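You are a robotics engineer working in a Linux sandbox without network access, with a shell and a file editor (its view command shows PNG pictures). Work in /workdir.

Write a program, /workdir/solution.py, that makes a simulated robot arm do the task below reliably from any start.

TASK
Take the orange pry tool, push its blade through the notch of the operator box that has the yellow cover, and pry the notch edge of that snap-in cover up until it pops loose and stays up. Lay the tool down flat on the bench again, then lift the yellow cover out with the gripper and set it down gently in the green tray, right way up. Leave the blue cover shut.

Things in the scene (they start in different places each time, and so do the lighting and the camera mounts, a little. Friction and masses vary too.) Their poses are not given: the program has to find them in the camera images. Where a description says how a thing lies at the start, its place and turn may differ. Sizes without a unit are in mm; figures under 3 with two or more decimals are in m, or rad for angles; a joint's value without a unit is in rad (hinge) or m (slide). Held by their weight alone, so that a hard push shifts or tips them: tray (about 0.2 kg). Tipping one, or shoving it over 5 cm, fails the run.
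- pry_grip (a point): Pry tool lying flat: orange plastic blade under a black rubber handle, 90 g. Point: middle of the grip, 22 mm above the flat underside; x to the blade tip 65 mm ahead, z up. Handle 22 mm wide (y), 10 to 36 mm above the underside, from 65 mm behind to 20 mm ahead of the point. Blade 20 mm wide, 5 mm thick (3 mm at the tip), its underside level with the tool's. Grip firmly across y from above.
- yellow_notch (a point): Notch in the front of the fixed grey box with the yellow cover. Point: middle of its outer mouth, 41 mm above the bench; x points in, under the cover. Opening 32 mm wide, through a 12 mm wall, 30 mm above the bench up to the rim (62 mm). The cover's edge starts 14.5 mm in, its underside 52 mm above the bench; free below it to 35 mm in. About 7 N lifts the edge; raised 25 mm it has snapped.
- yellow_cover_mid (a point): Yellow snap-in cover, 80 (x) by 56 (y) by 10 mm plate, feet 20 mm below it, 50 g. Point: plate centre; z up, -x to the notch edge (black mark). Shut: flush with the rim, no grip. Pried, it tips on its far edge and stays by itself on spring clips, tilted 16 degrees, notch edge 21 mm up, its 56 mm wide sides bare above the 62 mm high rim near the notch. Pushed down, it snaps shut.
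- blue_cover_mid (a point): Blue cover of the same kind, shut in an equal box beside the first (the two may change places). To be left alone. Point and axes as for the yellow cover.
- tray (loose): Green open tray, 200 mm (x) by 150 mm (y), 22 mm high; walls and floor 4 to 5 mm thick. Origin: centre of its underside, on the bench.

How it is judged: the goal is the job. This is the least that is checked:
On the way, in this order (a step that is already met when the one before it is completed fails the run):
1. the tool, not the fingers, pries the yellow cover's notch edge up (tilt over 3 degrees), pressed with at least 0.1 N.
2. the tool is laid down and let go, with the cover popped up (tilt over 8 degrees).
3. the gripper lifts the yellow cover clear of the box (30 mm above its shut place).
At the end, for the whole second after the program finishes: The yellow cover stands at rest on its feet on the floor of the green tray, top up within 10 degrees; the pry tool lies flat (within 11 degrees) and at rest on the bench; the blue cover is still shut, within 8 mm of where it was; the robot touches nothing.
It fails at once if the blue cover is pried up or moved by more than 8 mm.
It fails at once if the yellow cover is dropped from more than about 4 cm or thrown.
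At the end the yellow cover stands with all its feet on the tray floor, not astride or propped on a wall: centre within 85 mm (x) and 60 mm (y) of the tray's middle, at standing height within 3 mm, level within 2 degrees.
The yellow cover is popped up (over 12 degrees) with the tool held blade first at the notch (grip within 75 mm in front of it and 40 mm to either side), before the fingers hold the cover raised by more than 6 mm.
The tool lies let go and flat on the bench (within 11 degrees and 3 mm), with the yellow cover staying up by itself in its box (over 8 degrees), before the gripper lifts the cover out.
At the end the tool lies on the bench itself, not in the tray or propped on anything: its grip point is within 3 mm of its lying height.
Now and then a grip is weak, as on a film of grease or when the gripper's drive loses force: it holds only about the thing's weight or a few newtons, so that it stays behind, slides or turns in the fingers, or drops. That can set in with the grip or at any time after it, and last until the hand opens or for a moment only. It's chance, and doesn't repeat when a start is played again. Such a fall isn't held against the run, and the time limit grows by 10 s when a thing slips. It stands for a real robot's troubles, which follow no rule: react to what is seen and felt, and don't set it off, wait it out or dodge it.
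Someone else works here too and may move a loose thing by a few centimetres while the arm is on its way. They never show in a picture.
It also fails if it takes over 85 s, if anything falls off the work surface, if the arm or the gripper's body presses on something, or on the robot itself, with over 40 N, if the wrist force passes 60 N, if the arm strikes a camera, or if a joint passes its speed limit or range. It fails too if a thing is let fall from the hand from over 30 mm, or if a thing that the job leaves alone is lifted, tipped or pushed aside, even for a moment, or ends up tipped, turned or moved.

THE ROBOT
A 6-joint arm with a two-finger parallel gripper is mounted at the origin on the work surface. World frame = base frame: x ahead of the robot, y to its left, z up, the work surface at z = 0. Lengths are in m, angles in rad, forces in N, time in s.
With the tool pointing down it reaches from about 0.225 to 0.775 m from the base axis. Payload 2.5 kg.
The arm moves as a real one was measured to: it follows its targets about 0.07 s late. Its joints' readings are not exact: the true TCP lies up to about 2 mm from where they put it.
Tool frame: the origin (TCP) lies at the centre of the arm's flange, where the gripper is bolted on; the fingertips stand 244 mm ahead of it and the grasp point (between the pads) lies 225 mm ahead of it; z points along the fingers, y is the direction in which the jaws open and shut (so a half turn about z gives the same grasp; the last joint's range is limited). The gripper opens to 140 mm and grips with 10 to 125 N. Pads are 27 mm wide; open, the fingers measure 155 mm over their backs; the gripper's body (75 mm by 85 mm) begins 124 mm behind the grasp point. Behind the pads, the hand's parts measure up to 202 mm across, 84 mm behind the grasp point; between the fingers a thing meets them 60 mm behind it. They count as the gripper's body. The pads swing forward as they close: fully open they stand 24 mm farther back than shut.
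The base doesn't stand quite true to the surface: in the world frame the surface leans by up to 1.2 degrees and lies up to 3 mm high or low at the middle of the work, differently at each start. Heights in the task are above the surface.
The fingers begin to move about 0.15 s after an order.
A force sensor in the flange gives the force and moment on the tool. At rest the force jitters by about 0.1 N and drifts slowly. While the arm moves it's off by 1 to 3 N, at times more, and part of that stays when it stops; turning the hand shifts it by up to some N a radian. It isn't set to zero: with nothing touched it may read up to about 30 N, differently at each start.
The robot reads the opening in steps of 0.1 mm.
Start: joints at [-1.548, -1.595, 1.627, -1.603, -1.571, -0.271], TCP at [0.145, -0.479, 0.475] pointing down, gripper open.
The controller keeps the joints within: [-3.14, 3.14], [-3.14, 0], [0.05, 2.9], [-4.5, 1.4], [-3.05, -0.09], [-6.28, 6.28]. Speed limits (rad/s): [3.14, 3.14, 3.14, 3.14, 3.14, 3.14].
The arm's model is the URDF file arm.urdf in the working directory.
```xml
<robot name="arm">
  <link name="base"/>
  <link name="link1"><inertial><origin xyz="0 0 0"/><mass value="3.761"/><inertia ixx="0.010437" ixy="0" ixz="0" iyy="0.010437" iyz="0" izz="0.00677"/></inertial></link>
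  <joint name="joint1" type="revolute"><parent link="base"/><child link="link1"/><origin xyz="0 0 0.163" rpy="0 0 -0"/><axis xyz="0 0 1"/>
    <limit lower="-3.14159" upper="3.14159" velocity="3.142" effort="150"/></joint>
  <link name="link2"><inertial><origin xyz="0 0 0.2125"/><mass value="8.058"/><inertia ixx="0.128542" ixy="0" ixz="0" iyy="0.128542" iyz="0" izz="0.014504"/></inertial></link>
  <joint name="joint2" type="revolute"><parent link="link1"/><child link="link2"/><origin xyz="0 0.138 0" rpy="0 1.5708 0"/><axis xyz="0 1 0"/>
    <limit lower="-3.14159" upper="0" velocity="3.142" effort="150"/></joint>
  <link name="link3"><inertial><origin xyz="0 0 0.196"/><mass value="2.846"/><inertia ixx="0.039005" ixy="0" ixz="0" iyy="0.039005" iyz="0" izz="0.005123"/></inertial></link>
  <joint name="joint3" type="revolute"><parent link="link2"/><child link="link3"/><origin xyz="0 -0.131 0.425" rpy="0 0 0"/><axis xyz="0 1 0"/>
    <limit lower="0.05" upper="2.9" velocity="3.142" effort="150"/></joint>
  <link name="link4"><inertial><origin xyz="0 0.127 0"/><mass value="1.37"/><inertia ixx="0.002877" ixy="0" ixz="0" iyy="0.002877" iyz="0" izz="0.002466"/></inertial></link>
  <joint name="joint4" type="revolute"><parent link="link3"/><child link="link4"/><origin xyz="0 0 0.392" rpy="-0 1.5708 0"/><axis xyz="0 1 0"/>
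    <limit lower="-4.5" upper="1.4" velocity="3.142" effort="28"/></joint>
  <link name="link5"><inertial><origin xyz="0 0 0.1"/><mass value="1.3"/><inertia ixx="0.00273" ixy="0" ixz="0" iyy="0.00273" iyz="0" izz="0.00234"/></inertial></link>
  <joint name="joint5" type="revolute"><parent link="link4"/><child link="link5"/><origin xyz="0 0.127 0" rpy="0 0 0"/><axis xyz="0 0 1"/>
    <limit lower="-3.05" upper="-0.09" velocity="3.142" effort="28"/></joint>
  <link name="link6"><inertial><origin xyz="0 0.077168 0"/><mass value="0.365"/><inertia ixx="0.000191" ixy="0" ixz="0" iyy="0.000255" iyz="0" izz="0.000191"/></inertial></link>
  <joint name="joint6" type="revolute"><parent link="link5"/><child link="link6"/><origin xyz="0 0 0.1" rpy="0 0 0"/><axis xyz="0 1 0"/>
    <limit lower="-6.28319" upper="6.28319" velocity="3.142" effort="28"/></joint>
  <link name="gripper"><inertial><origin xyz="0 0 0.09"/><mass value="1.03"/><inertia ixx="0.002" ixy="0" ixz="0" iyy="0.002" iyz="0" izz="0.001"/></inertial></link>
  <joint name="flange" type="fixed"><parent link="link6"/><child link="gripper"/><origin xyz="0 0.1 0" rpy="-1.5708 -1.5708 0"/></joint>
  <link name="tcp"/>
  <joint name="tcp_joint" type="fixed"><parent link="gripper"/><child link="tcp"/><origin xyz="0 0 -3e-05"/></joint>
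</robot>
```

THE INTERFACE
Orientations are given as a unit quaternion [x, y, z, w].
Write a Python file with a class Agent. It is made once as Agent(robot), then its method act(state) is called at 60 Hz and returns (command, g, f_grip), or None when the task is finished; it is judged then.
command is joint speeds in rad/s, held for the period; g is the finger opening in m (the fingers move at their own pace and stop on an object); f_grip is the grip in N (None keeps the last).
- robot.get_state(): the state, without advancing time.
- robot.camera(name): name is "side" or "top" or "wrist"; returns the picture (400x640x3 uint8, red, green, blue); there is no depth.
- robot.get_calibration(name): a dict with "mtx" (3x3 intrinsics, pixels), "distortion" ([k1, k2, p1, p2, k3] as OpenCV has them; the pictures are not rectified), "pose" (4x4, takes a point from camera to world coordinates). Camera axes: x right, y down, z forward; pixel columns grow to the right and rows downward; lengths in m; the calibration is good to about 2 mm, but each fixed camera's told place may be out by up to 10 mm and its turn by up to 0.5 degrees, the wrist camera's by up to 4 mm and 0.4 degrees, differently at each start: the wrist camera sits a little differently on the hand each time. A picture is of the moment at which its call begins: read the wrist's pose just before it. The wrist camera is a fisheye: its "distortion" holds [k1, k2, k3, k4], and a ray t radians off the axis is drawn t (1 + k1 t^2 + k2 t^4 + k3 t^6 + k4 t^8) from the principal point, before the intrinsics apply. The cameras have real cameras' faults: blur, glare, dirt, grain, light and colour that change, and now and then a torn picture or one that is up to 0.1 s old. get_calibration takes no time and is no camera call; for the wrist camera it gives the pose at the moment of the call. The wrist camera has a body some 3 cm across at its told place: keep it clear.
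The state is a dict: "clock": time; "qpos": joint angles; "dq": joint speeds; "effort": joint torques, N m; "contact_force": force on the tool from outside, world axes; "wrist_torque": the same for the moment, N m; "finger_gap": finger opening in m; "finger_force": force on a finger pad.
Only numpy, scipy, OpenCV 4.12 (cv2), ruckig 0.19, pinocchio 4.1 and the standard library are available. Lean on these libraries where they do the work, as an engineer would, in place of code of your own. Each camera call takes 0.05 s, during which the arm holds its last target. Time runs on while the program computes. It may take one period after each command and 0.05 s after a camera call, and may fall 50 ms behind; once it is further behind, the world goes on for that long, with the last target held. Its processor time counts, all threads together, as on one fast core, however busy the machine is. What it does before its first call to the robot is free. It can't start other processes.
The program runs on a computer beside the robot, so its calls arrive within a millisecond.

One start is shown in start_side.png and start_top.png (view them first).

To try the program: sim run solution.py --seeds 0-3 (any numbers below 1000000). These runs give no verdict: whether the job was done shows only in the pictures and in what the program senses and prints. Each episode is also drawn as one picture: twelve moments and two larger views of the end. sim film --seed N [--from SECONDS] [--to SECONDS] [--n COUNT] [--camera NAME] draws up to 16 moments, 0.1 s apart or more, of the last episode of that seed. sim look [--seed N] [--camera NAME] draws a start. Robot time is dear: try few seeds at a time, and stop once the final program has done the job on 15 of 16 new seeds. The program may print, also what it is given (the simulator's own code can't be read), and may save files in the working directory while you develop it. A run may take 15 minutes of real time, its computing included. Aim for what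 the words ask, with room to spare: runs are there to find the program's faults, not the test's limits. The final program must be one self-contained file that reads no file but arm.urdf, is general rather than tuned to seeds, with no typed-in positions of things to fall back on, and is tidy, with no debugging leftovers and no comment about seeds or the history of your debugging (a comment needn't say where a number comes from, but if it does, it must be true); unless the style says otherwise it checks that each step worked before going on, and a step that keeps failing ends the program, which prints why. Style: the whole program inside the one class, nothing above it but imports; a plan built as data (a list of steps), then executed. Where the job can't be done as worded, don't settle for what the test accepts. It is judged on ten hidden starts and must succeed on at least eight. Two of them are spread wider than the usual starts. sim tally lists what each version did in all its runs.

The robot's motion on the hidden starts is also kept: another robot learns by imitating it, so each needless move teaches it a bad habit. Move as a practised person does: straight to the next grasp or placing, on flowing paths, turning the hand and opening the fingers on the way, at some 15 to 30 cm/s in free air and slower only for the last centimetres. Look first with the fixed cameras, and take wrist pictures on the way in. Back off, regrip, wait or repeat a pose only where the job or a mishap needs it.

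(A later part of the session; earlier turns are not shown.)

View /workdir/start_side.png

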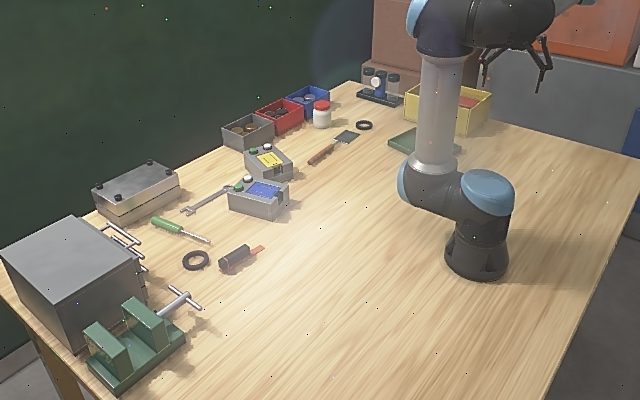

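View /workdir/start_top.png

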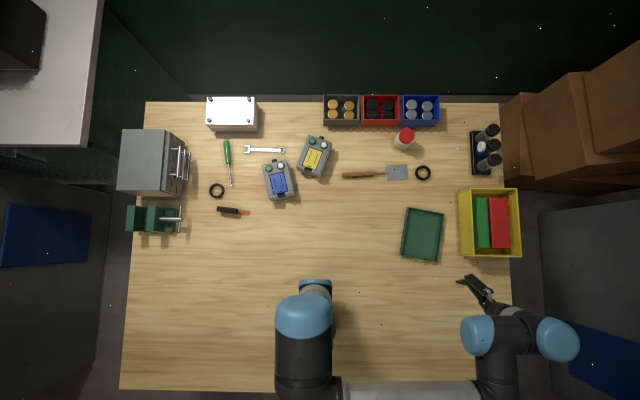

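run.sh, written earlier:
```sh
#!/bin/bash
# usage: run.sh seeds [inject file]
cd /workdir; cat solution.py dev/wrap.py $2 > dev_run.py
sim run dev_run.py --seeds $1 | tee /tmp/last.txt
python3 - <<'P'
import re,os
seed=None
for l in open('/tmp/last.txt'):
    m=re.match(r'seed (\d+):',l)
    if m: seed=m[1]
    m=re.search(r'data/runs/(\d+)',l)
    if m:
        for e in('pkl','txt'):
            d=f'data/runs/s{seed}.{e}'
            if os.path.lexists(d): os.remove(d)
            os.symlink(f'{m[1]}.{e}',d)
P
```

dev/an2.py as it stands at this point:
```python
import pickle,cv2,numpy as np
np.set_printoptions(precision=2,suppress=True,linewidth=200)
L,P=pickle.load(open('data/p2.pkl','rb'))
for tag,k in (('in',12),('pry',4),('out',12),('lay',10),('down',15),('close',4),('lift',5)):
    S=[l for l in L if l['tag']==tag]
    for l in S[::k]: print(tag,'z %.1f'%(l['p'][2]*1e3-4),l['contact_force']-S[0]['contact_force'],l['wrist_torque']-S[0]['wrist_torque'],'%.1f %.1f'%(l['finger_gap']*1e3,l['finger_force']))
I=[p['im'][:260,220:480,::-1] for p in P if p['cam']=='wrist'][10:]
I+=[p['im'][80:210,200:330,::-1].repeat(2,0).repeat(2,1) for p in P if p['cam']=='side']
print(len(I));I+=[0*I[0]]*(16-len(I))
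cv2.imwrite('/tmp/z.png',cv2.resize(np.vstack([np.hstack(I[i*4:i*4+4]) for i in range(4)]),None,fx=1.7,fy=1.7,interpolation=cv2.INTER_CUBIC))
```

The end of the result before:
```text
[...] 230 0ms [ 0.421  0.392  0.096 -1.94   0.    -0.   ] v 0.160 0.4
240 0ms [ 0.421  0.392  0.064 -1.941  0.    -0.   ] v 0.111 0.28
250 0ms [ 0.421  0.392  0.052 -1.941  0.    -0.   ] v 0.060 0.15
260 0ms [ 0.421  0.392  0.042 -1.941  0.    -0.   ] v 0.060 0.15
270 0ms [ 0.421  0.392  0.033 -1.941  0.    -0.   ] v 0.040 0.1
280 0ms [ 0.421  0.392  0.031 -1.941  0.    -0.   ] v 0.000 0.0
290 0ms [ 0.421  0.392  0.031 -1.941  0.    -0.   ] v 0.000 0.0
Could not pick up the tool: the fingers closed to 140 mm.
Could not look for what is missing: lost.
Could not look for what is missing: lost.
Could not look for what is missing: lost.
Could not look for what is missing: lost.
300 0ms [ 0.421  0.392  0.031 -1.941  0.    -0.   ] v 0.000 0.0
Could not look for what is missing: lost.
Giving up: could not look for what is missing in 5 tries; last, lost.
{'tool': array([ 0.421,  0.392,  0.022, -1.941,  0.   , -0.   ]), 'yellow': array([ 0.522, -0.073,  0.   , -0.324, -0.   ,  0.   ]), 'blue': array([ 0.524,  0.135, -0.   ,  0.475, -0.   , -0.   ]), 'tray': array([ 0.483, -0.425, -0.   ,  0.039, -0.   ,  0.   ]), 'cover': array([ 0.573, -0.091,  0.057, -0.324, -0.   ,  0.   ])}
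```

```bash
cd /workdir; time dev/run.sh 0-2; for s in 0 1 2; do echo SEED $s; cat data/runs/s$s.txt; done
```

```text
seed 0: ran (20.09 s, 0.21 s of it while the program computed)
  peaks (forces smoothed over 0.04 s; joint_speed as a share of its limit): {'wrist_N': 10.05, 'joint_speed': 0.6}
  printed:
    Done: the cover stands in the tray and the tool lies on the bench.
    data/runs/1799216360546934391
seed 1: ran (20.29 s, 0.24 s of it while the program computed)
  peaks (forces smoothed over 0.04 s; joint_speed as a share of its limit): {'wrist_N': 11.54, 'joint_speed': 0.72}
  printed:
    Done: the cover stands in the tray and the tool lies on the bench.
    data/runs/1799216363122321735
seed 2: ran (19.85 s, 0.38 s of it while the program computed)
  peaks (forces smoothed over 0.04 s; joint_speed as a share of its limit): {'wrist_N': 12.8, 'joint_speed': 0.79}; upsets: ['pry_tool was moved 19 mm at 3.3 s']
  printed:
    Done: the cover stands in the tray and the tool lies on the bench.
    data/runs/1799216358863832784
seed 0 drawn, picture: /workdir/pics/film_7_0.png
seed 1 drawn, picture: /workdir/pics/film_7_1.png
seed 2 drawn, picture: /workdir/pics/film_7_2.png
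3 run
SEED 0
 0.00 == find the things
 0.02   _find_on_bench tool 0.85 0.62 0.51 0.43 0.38 0.31 0.29 0.21 -> [ 421.   392.4   22.  -111.2    0.    -0. ] | pic 3 z250 v0 140ms
 0.02   _find_on_bench yellow 0.88 0.40 0.35 0.32 -> [521.9 -73.1   0.  -18.6  -0.    0. ] | pic 3 z250 v0 72ms
 0.02   _find_on_bench blue 0.88 0.70 0.52 0.42 -> [523.8 135.6  -0.   27.   -0.   -0. ] | pic 3 z250 v0 68ms
 0.02   _find_on_bench tray 0.96 0.66 -> [ 483.3 -424.9   -0.     2.2   -0.     0. ] | pic 3 z250 v0 24ms
 0.02 == pick up the tool
 3.56   _track tool 0.62 0.78 [ 411.6  383.5   34.7 -110.1   -0.    -0.2] -> False | pic 4 z177 v28 24ms
 3.91   _track tool 0.76 0.75 [ 412.3  386.8   28.1 -109.8   -0.1   -0. ] -> False | pic 5 z173 v17 16ms
 4.29   _track tool 0.82 0.80 [ 412.4  387.9   27.2 -109.9   -0.1   -0.2] -> True | pic 6 z116 v18 20ms
 4.51   _track tool 0.81 0.81 [ 412.1  387.8   27.2 -109.8   -0.1   -0.2] -> True | pic 7 z81 v17 24ms
 5.61 == pry the cover up
 7.39   _check_held  0.93 [-0.1 -0.  -0.5  0.1  0.8  0. ] -> None | pic 9 z128 v24 4ms
 7.39   _track yellow 0.17 0.97 [518.  -71.6   3.1 -17.5  -0.   -0. ] -> False | pic 9 z128 v24 12ms
 7.86   _check_held  0.94 [-0.3 -0.1 -0.9  0.   1.3  0. ] -> None | pic 10 z128 v24 4ms
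 7.86   _track yellow 0.66 0.72 [516.5 -80.5  -8.7 -17.3   0.3  -0.6] -> False | pic 10 z128 v24 8ms
 8.11   _check_held  0.94 [-0.1 -0.1 -0.8  0.   1.2  0. ] -> None | pic 11 z110 v24 3ms
 8.11   _track yellow 0.74 0.73 [514.7 -74.2   2.2 -17.3  -0.4  -0.1] -> False | pic 11 z110 v24 8ms
 8.38   _check_held  0.94 [-0.2 -0.2 -0.8 -0.   1.3  0. ] -> None | pic 12 z76 v13 0ms
 8.38   _track yellow 0.64 0.67 [515.7 -73.7   2.3 -17.4  -1.   -0.3] -> True | pic 12 z76 v13 8ms
10.16   _check_cover_tilt  0.97 [56.  -0.3 69.7 -0.5 21.6 -0.3] -> None | pic 13 z105 v0 8ms
10.16   _check_held  0.81 [-2.7 -0.2 -1.  -0.1  1.8 -0. ] -> None | pic 13 z105 v0 4ms
10.16 == lay the tool down
10.16   _free_spot  None -> [434.2 -48.5  24.3 -17.4   0.    0. ] | pic 13 z105 v0 4ms
10.64   _check_cover_tilt  0.96 [54.  -0.1 68.1 -0.5 17.3 -0.2] -> None | pic 14 z105 v12 8ms
12.21   _check_lies tool 0.81 [-0.5 -0.5  0.1  0.5 -1.3  0.3] -> None | pic 15 z32 v0 4ms
12.21 == pick up the cover
13.16   _track cover 0.87 1.00 [568.  -90.3  70.7 -17.7  15.7  -0.1] -> False | pic 16 z135 v20 8ms
13.39   _track cover 0.87 0.96 [567.5 -90.7  71.5 -17.5  16.1   0.1] -> True | pic 17 z132 v22 8ms
14.47 == set the cover in the tray
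15.88   _check_held  0.95 [ 0.4 -0.4 -1.1 -0.1 -0.1  0. ] -> None | pic 19 z145 v28 4ms
15.88   _track tray 0.77 0.96 [ 479.6 -428.3   -4.8    2.7    0.1    0.2] -> False | pic 19 z145 v28 16ms
16.21   _check_held  0.93 [ 0.1  0.7  1.4 -0.1 -0.7  0. ] -> None | pic 20 z139 v27 4ms
16.21   _track tray 0.48 1.00 [ 478.4 -426.5   -3.1    2.8   -0.1    0.3] -> True | pic 20 z139 v27 12ms
16.56   _check_held  1.00 [ 0.2  0.5  1.4 -0.2 -0.9 -0. ] -> None | pic 21 z92 v18 4ms
16.56   _track tray 0.47 1.00 [ 477.8 -426.    -3.     3.2    0.2    0.1] -> True | pic 21 z92 v18 8ms
17.49   _check_lies cover 1.00 [-0.2  0.3  1.1  0.1 -1.3  0.5] -> None | pic 22 z38 v0 8ms
17.49 == draw back and check
18.59   _check_lies cover 0.96 [ 0.4  0.2  1.7 -0.2 -0.  -0.2] -> None | pic 23 z118 v0 4ms
SEED 1
 0.00 == find the things
 0.02   _find_on_bench tool 0.89 0.67 0.60 0.55 0.49 0.40 0.28 0.11 -> [481.4 214.5  22.  116.   -0.    0. ] | pic 3 z250 v0 162ms
 0.02   _find_on_bench yellow 0.87 0.31 0.29 -> [609.6 139.1  -0.    1.1  -0.    0. ] | pic 3 z250 v0 88ms
 0.02   _find_on_bench blue 0.91 0.67 0.56 0.43 -> [550.9 -69.1  -0.   10.5  -0.   -0. ] | pic 3 z250 v0 84ms
 0.02   _find_on_bench tray 0.95 0.53 -> [ 535.9 -322.7   -0.    10.7    0.     0. ] | pic 3 z250 v0 28ms
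 0.02 == pick up the tool
 3.56   _track tool 0.89 0.71 [488.2 202.   17.4 116.2  -0.2   0.3] -> False | pic 4 z177 v24 28ms
 3.92   _track tool 0.87 0.82 [489.4 200.2  15.8 116.   -0.1   0.1] -> True | pic 5 z157 v16 19ms
 4.31   _track tool 0.88 0.92 [489.4 199.4  18.2 116.   -0.    0.1] -> True | pic 6 z104 v16 24ms
 4.53   _track tool 0.89 0.87 [489.6 199.6  17.1 116.    0.    0.3] -> True | pic 7 z70 v16 21ms
 5.62 == pry the cover up
 6.81   _check_held  0.91 [ 0.1 -0.1  0.2  0.2  0.2  0. ] -> None | pic 9 z128 v6 4ms
 6.81   _track yellow 0.80 0.84 [619.6 125.7  -2.8   0.5   0.9  -0.3] -> False | pic 9 z128 v6 12ms
 7.28   _check_held  0.91 [ 0.  -0.  -0.   0.1 -0.   0. ] -> None | pic 10 z125 v9 8ms
 7.28   _track yellow 0.87 0.65 [619.3 122.7  -5.    0.1   0.9  -0.6] -> True | pic 10 z125 v9 12ms
 7.53   _check_held  0.91 [ 0.1  0.  -0.2  0.1  0.1  0. ] -> None | pic 11 z113 v8 4ms
 7.53   _track yellow 0.82 0.80 [616.7 125.7   0.5   0.5   0.9  -0.3] -> True | pic 11 z113 v8 8ms
 7.81   _check_held  0.91 [ 0.  -0.  -0.2  0.   0.3  0. ] -> None | pic 12 z76 v14 4ms
 7.81   _track yellow 0.69 0.82 [618.  126.8  -1.    1.3   0.7  -0.3] -> True | pic 12 z76 v14 12ms
 9.57   _check_cover_tilt  1.00 [59.6  0.7 68.7  0.2 25.  -0.1] -> None | pic 13 z102 v0 12ms
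 9.57   _check_held  0.78 [-2.7 -0.  -0.9 -0.2  2.2  0. ] -> None | pic 13 z102 v0 4ms
 9.57 == lay the tool down
 9.57   _free_spot  None -> [532.9 124.9  21.2   1.   -0.    0. ] | pic 13 z102 v0 4ms
10.06   _check_cover_tilt  1.00 [57.6  0.8 64.9  0.3 17.9 -0.1] -> None | pic 14 z102 v12 8ms
11.76   _check_lies tool 0.85 [ 0.2 -0.5  0.5 -0.5  0.3  0.1] -> None | pic 15 z27 v0 4ms
11.76 == pick up the cover
12.72   _track cover 0.92 0.96 [676.1 128.1  66.5   1.4  16.    0.1] -> False | pic 16 z134 v20 12ms
12.96   _track cover 0.93 0.88 [675.7 127.9  66.8   1.3  16.   -0. ] -> True | pic 17 z128 v25 8ms
14.06 == set the cover in the tray
15.93   _check_held  0.98 [-0.1  0.2 -1.3 -0.2  1.1  0. ] -> None | pic 19 z145 v28 4ms
15.93   _track tray 0.64 0.96 [ 544.2 -340.8    0.1   11.3    0.1   -0. ] -> False | pic 19 z145 v28 16ms
16.26   _check_held  0.98 [ 0.2 -0.  -0.1 -0.   0.  -0. ] -> None | pic 20 z144 v32 4ms
16.26   _track tray 0.46 1.00 [ 542.5 -339.     1.    10.8   -0.    -0.1] -> True | pic 20 z144 v32 16ms
16.61   _check_held  1.00 [ 0.1  0.1  0.2 -0.   0.  -0. ] -> None | pic 21 z97 v18 4ms
16.61   _track tray 0.44 1.00 [ 542.1 -339.3   -0.5   11.     0.3    0. ] -> True | pic 21 z97 v18 12ms
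17.69   _check_lies cover 1.00 [ 0.1  0.1 -1.  -0.3  0.5 -0.4] -> None | pic 22 z39 v0 2ms
17.69 == draw back and check
18.79   _check_lies cover 0.97 [-0.  -0.2 -0.5 -0.2 -0.3 -0.1] -> None | pic 23 z119 v0 4ms
SEED 2
 0.00 == find the things
 0.02   _find_on_bench tool 0.86 0.66 0.65 0.55 0.54 0.50 0.37 0.37 -> [ 389.   209.4   22.  -179.9    0.     0. ] | pic 3 z250 v0 172ms
 0.02   _find_on_bench yellow 0.87 0.33 0.32 0.23 -> [ 588.7 -140.4    0.   -11.7   -0.     0. ] | pic 3 z250 v0 88ms
 0.02   _find_on_bench blue 0.93 0.53 0.52 0.47 -> [560.8 147.6  -0.  -27.5  -0.    0. ] | pic 3 z250 v0 88ms
 0.02   _find_on_bench tray 0.95 0.60 -> [ 538.3 -318.6   -0.    -4.7    0.     0. ] | pic 3 z250 v0 32ms
 0.02 == pick up the tool
 3.23   _track tool 0.43 0.46 [379.5 207.1 -10.1 165.3   0.1  -0. ] -> False | pic 4 z179 v26 19ms
 3.58   _track tool 0.83 0.73 [ 397.6  197.6   17.9 -178.6   -0.    -0.2] -> False | pic 5 z162 v21 19ms
 3.95   _track tool 0.89 0.89 [ 397.5  196.8   19.1 -178.4    0.1   -0.2] -> True | pic 6 z107 v17 24ms
 4.18   _track tool 0.88 0.89 [ 397.2  196.9   19.8 -178.3   -0.    -0.2] -> True | pic 7 z71 v16 28ms
 5.27 == pry the cover up
 7.28   _check_held  0.94 [-0.2  0.1 -0.1  0.2  0.6  0. ] -> None | pic 9 z128 v17 4ms
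 7.28   _track yellow 0.86 0.79 [ 581.7 -139.9   -2.   -11.     0.2   -0.2] -> False | pic 9 z128 v17 12ms
 7.75   _check_held  0.94 [-0.2  0.1  0.2  0.2 -0.   0. ] -> None | pic 10 z126 v17 4ms
 7.75   _track yellow 0.77 0.92 [ 579.2 -140.3    0.2  -10.7    0.3   -0.1] -> True | pic 10 z126 v17 12ms
 8.00   _check_held  0.92 [-0.1  0.1  0.3  0.1 -0.2  0. ] -> None | pic 11 z117 v14 4ms
 8.00   _track yellow 0.79 0.88 [ 578.2 -140.9    0.2  -10.9   -0.    -0.4] -> True | pic 11 z117 v14 12ms
 8.28   _check_held  0.89 [ 0.1  0.1  0.5  0.1 -0.6  0. ] -> None | pic 12 z78 v16 2ms
 8.28   _track yellow 0.70 0.69 [ 579.7 -141.1   -2.   -11.2   -1.1   -0.3] -> True | pic 12 z78 v16 8ms
10.05   _check_cover_tilt  1.00 [57.  -0.9 69.8 -0.3 24.  -0.1] -> None | pic 13 z102 v0 7ms
10.05   _check_held  0.85 [-2.  -0.  -1.  -0.   2.2 -0. ] -> None | pic 13 z102 v0 4ms
10.05 == lay the tool down
10.05   _free_spot  None -> [ 495.9 -124.5   20.9  -11.     0.     0. ] | pic 13 z102 v0 4ms
10.53   _check_cover_tilt  1.00 [55.1 -0.7 66.2 -0.3 16.9 -0.2] -> None | pic 14 z102 v12 8ms
12.33   _check_lies tool 0.82 [-0.4 -0.7  0.5  0.4 -1.  -0. ] -> None | pic 15 z25 v0 7ms
12.33 == pick up the cover
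13.32   _track cover 0.91 1.00 [ 634.  -152.2   67.   -11.3   16.    -0.1] -> False | pic 16 z134 v20 7ms
13.55   _track cover 0.91 0.97 [ 633.3 -152.3   67.4  -11.2   16.     0.1] -> True | pic 17 z128 v23 4ms
14.63 == set the cover in the tray
15.52   _check_held  0.79 [ 0.   0.2  0.1 -0.1 -0.3 -0. ] -> None | pic 19 z145 v25 4ms
15.52   _track tray 0.61 0.46 [ 532.5 -328.9   -5.5    3.2   -0.     0. ] -> False | pic 19 z145 v25 16ms
15.85   _check_held  0.98 [ 0.2  0.1  0.2  0.  -0.5  0. ] -> None | pic 20 z143 v25 4ms
15.85   _track tray 0.46 1.00 [ 528.4 -320.1   -3.6   -4.    -0.     0. ] -> False | pic 20 z143 v25 8ms
16.18   _check_held  1.00 [ 0.1  0.1  0.2 -0.  -0.5  0. ] -> None | pic 21 z94 v21 4ms
16.18   _track tray 0.43 1.00 [ 528.  -320.1   -5.4   -4.     0.1    0. ] -> True | pic 21 z94 v21 12ms
17.25   _check_lies cover 1.00 [-0.2  0.  -0.9  0.2 -1.3  0.5] -> None | pic 22 z34 v0 0ms
17.25 == draw back and check
18.35   _check_lies cover 0.99 [-0.3 -0.3 -0.4  0.1 -0.9 -0.5] -> None | pic 23 z114 v0 4ms

real	0m41.967s
user	0m0.058s
sys	0m0.013s
```

View /workdir/pics/film_7_1.png

```bash
cd /workdir; cat > dev/plot.py <<'E'
import sys,pickle,numpy as np,cv2
out=[]
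for s in sys.argv[1:]:
    L,P=pickle.load(open(f'data/runs/s{s}.pkl','rb'))
    t=np.array([l['clock'] for l in L]);p=np.array([l['hand'][:3,3] for l in L])
    v=np.r_[0,np.linalg.norm(np.diff(p,axis=0),axis=1)/np.diff(t)]
    F=np.array([l['hand'][:3,:3].T@l['contact_force'] for l in L]);F=np.linalg.norm(F-F[0],axis=1)
    g=np.array([l['finger_gap'] for l in L])
    im=np.full((400,1900,3),255,np.uint8);T=1500/max(t[-1],20)
    for k in range(0,40,10):cv2.line(im,(0,390-k*10),(1500,390-k*10),(220,220,220))
    for k in range(int(t[-1])+1):cv2.line(im,(int(k*T),0),(int(k*T),400),(235,235,235));cv2.putText(im,str(k),(int(k*T),12),0,.4,(0,0,0))
    for y,c in((v*1000,(255,0,0)),(p[:,2]*1000,(0,150,0)),(F*10,(0,0,255)),(g*1000,(150,150,150))):
        cv2.polylines(im,[np.c_[t*T,390-y].astype(np.int32)],False,c,1,cv2.LINE_AA)
    cv2.polylines(im,[np.c_[1700-p[:,1]*380,390-p[:,0]*380].astype(np.int32)],False,(0,0,0),1,cv2.LINE_AA)
    cv2.putText(im,s,(1520,30),0,.7,(0,0,0));out.append(im)
cv2.imwrite('/tmp/z.png',np.vstack(out))
E
python3 dev/plot.py 0 1 2
```

View /tmp/z.png

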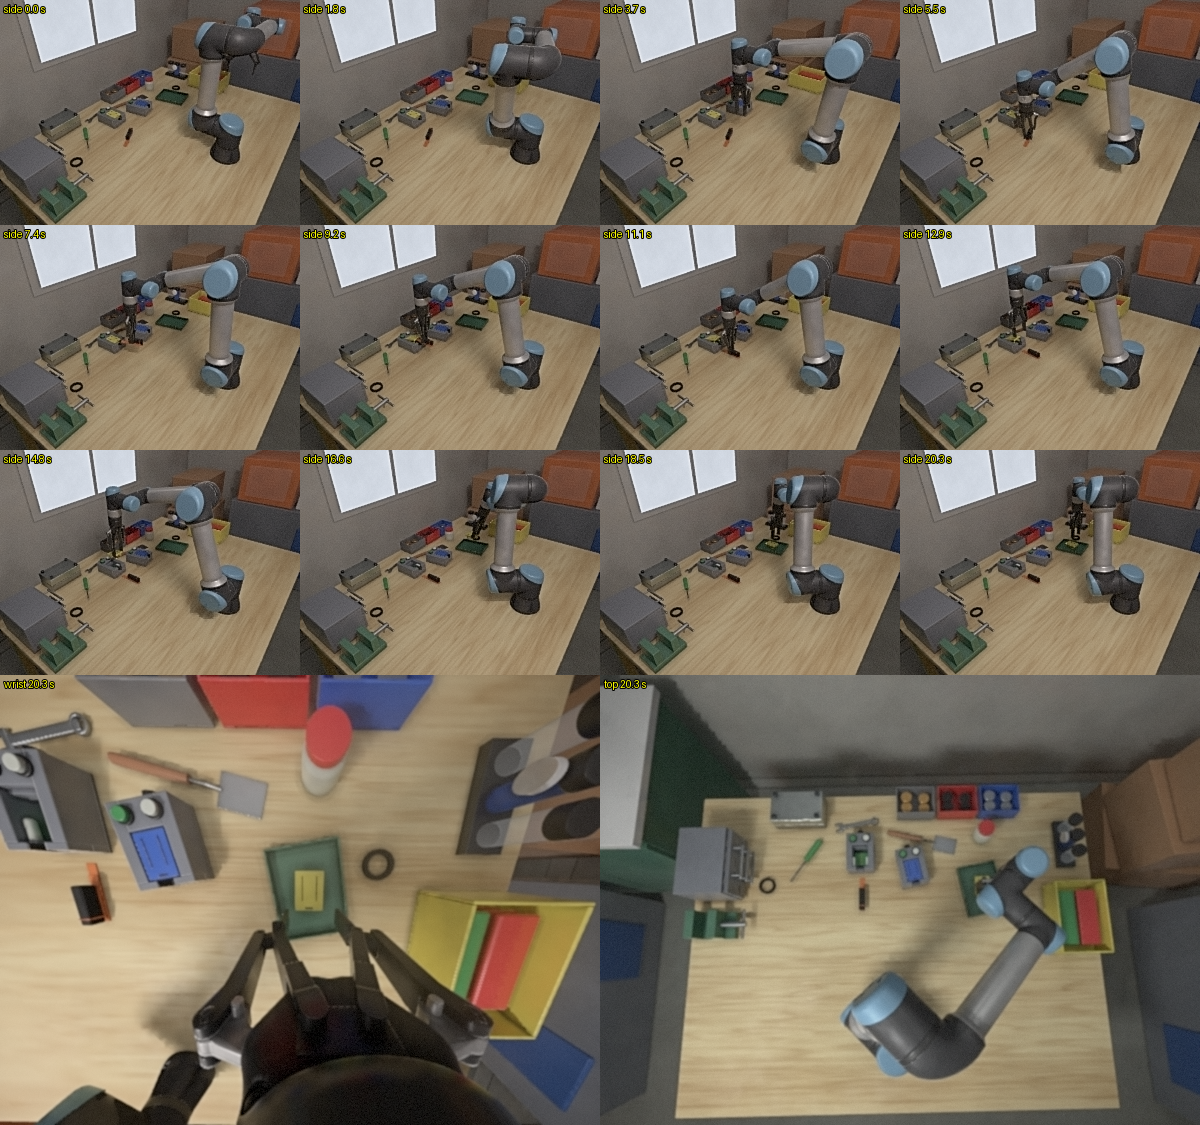

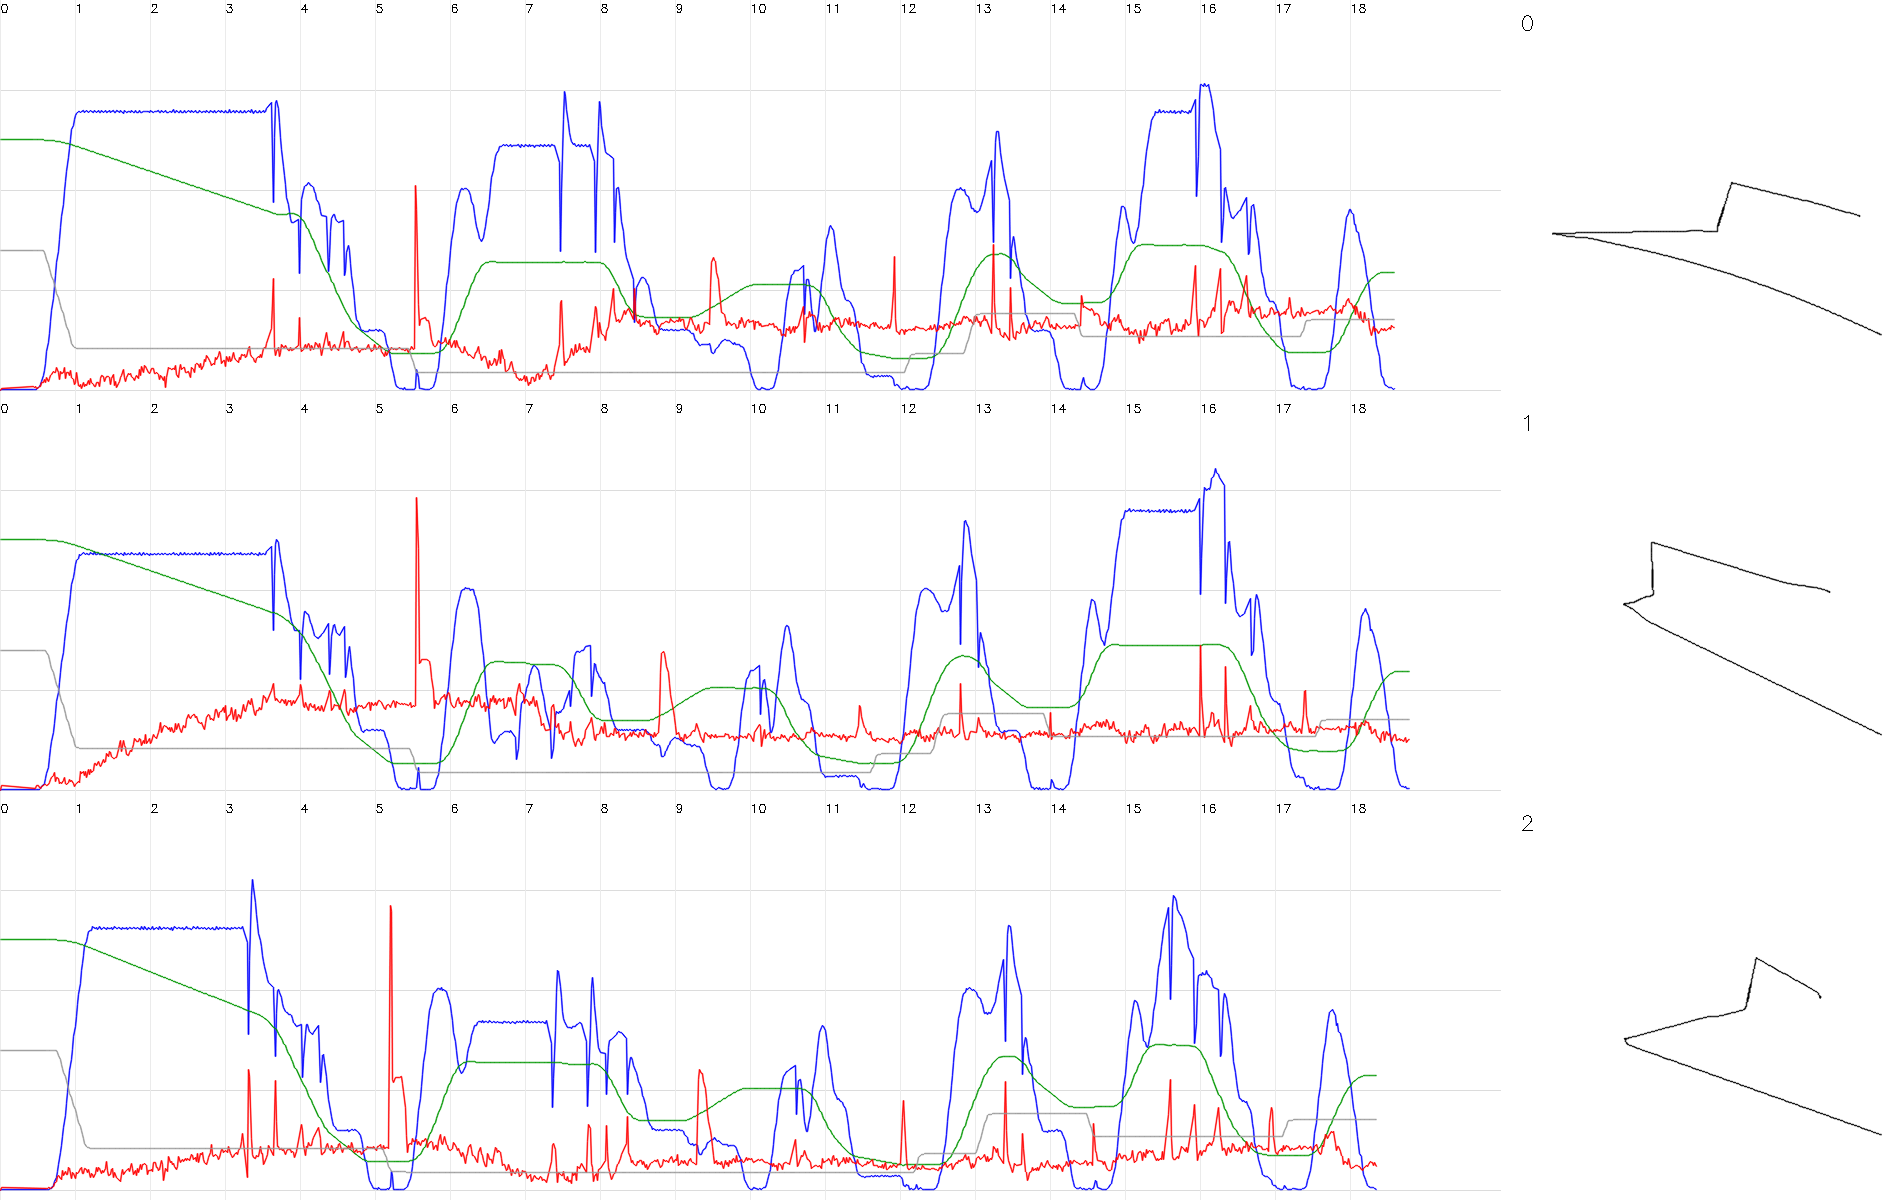

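```bash
cd /workdir; time dev/run.sh 3-12 | grep -v -e drawn -e printed -e data/runs
```

```text
seed 3: ran (21.54 s, 0.24 s of it while the program computed)
  peaks (forces smoothed over 0.04 s; joint_speed as a share of its limit): {'wrist_N': 9.97, 'joint_speed': 0.31}; upsets: ['pry_tool was moved 25 mm at 3.5 s']
    Done: the cover stands in the tray and the tool lies on the bench.
seed 4: ran (21.77 s, 0.21 s of it while the program computed)
  peaks (forces smoothed over 0.04 s; joint_speed as a share of its limit): {'wrist_N': 11.37, 'joint_speed': 0.48}
    Done: the cover stands in the tray and the tool lies on the bench.
seed 5: ran (20.57 s, 0.22 s of it while the program computed)
  peaks (forces smoothed over 0.04 s; joint_speed as a share of its limit): {'wrist_N': 12.48, 'joint_speed': 0.67}
    Done: the cover stands in the tray and the tool lies on the bench.
seed 6: ran (22.87 s, 0.38 s of it while the program computed)
  peaks (forces smoothed over 0.04 s; joint_speed as a share of its limit): {'wrist_N': 10.65, 'joint_speed': 0.29}
    Done: the cover stands in the tray and the tool lies on the bench.
seed 7: ran (20.93 s, 0.32 s of it while the program computed)
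  peaks (forces smoothed over 0.04 s; joint_speed as a share of its limit): {'wrist_N': 9.62, 'joint_speed': 0.59}
    Done: the cover stands in the tray and the tool lies on the bench.
seed 8: ran (20.82 s, 0.43 s of it while the program computed)
  peaks (forces smoothed over 0.04 s; joint_speed as a share of its limit): {'wrist_N': 11.38, 'joint_speed': 0.34}; upsets: ['pry_tool was moved 16 mm at 4.1 s']
    Done: the cover stands in the tray and the tool lies on the bench.
seed 9: ran (21.29 s, 0.31 s of it while the program computed)
  peaks (forces smoothed over 0.04 s; joint_speed as a share of its limit): {'wrist_N': 13.38, 'joint_speed': 0.82}; upsets: ['pry_tool was moved 22 mm at 3.5 s']
    Done: the cover stands in the tray and the tool lies on the bench.
seed 10: ran (19.42 s, 0.25 s of it while the program computed)
  peaks (forces smoothed over 0.04 s; joint_speed as a share of its limit): {'wrist_N': 9.6, 'joint_speed': 0.5}
    Done: the cover stands in the tray and the tool lies on the bench.
seed 11: ran (7.63 s, 0.32 s of it while the program computed)
  peaks (forces smoothed over 0.04 s; joint_speed as a share of its limit): {'wrist_N': 10.26, 'joint_speed': 0.46}
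    Could not pry the cover up: the tool slipped out of the fingers.
    Could not look for what is missing: lost.
    Could not look for what is missing: lost.
    Could not look for what is missing: lost.
    Could not look for what is missing: lost.
    Could not look for what is missing: lost.
    Giving up: could not look for what is missing in 5 tries; last, lost.
seed 12: ran (20.26 s, 0.23 s of it while the program computed)
  peaks (forces smoothed over 0.04 s; joint_speed as a share of its limit): {'wrist_N': 11.09, 'joint_speed': 0.59}
    Done: the cover stands in the tray and the tool lies on the bench.
10 run

real	2m7.154s
user	0m0.062s
sys	0m0.021s
```

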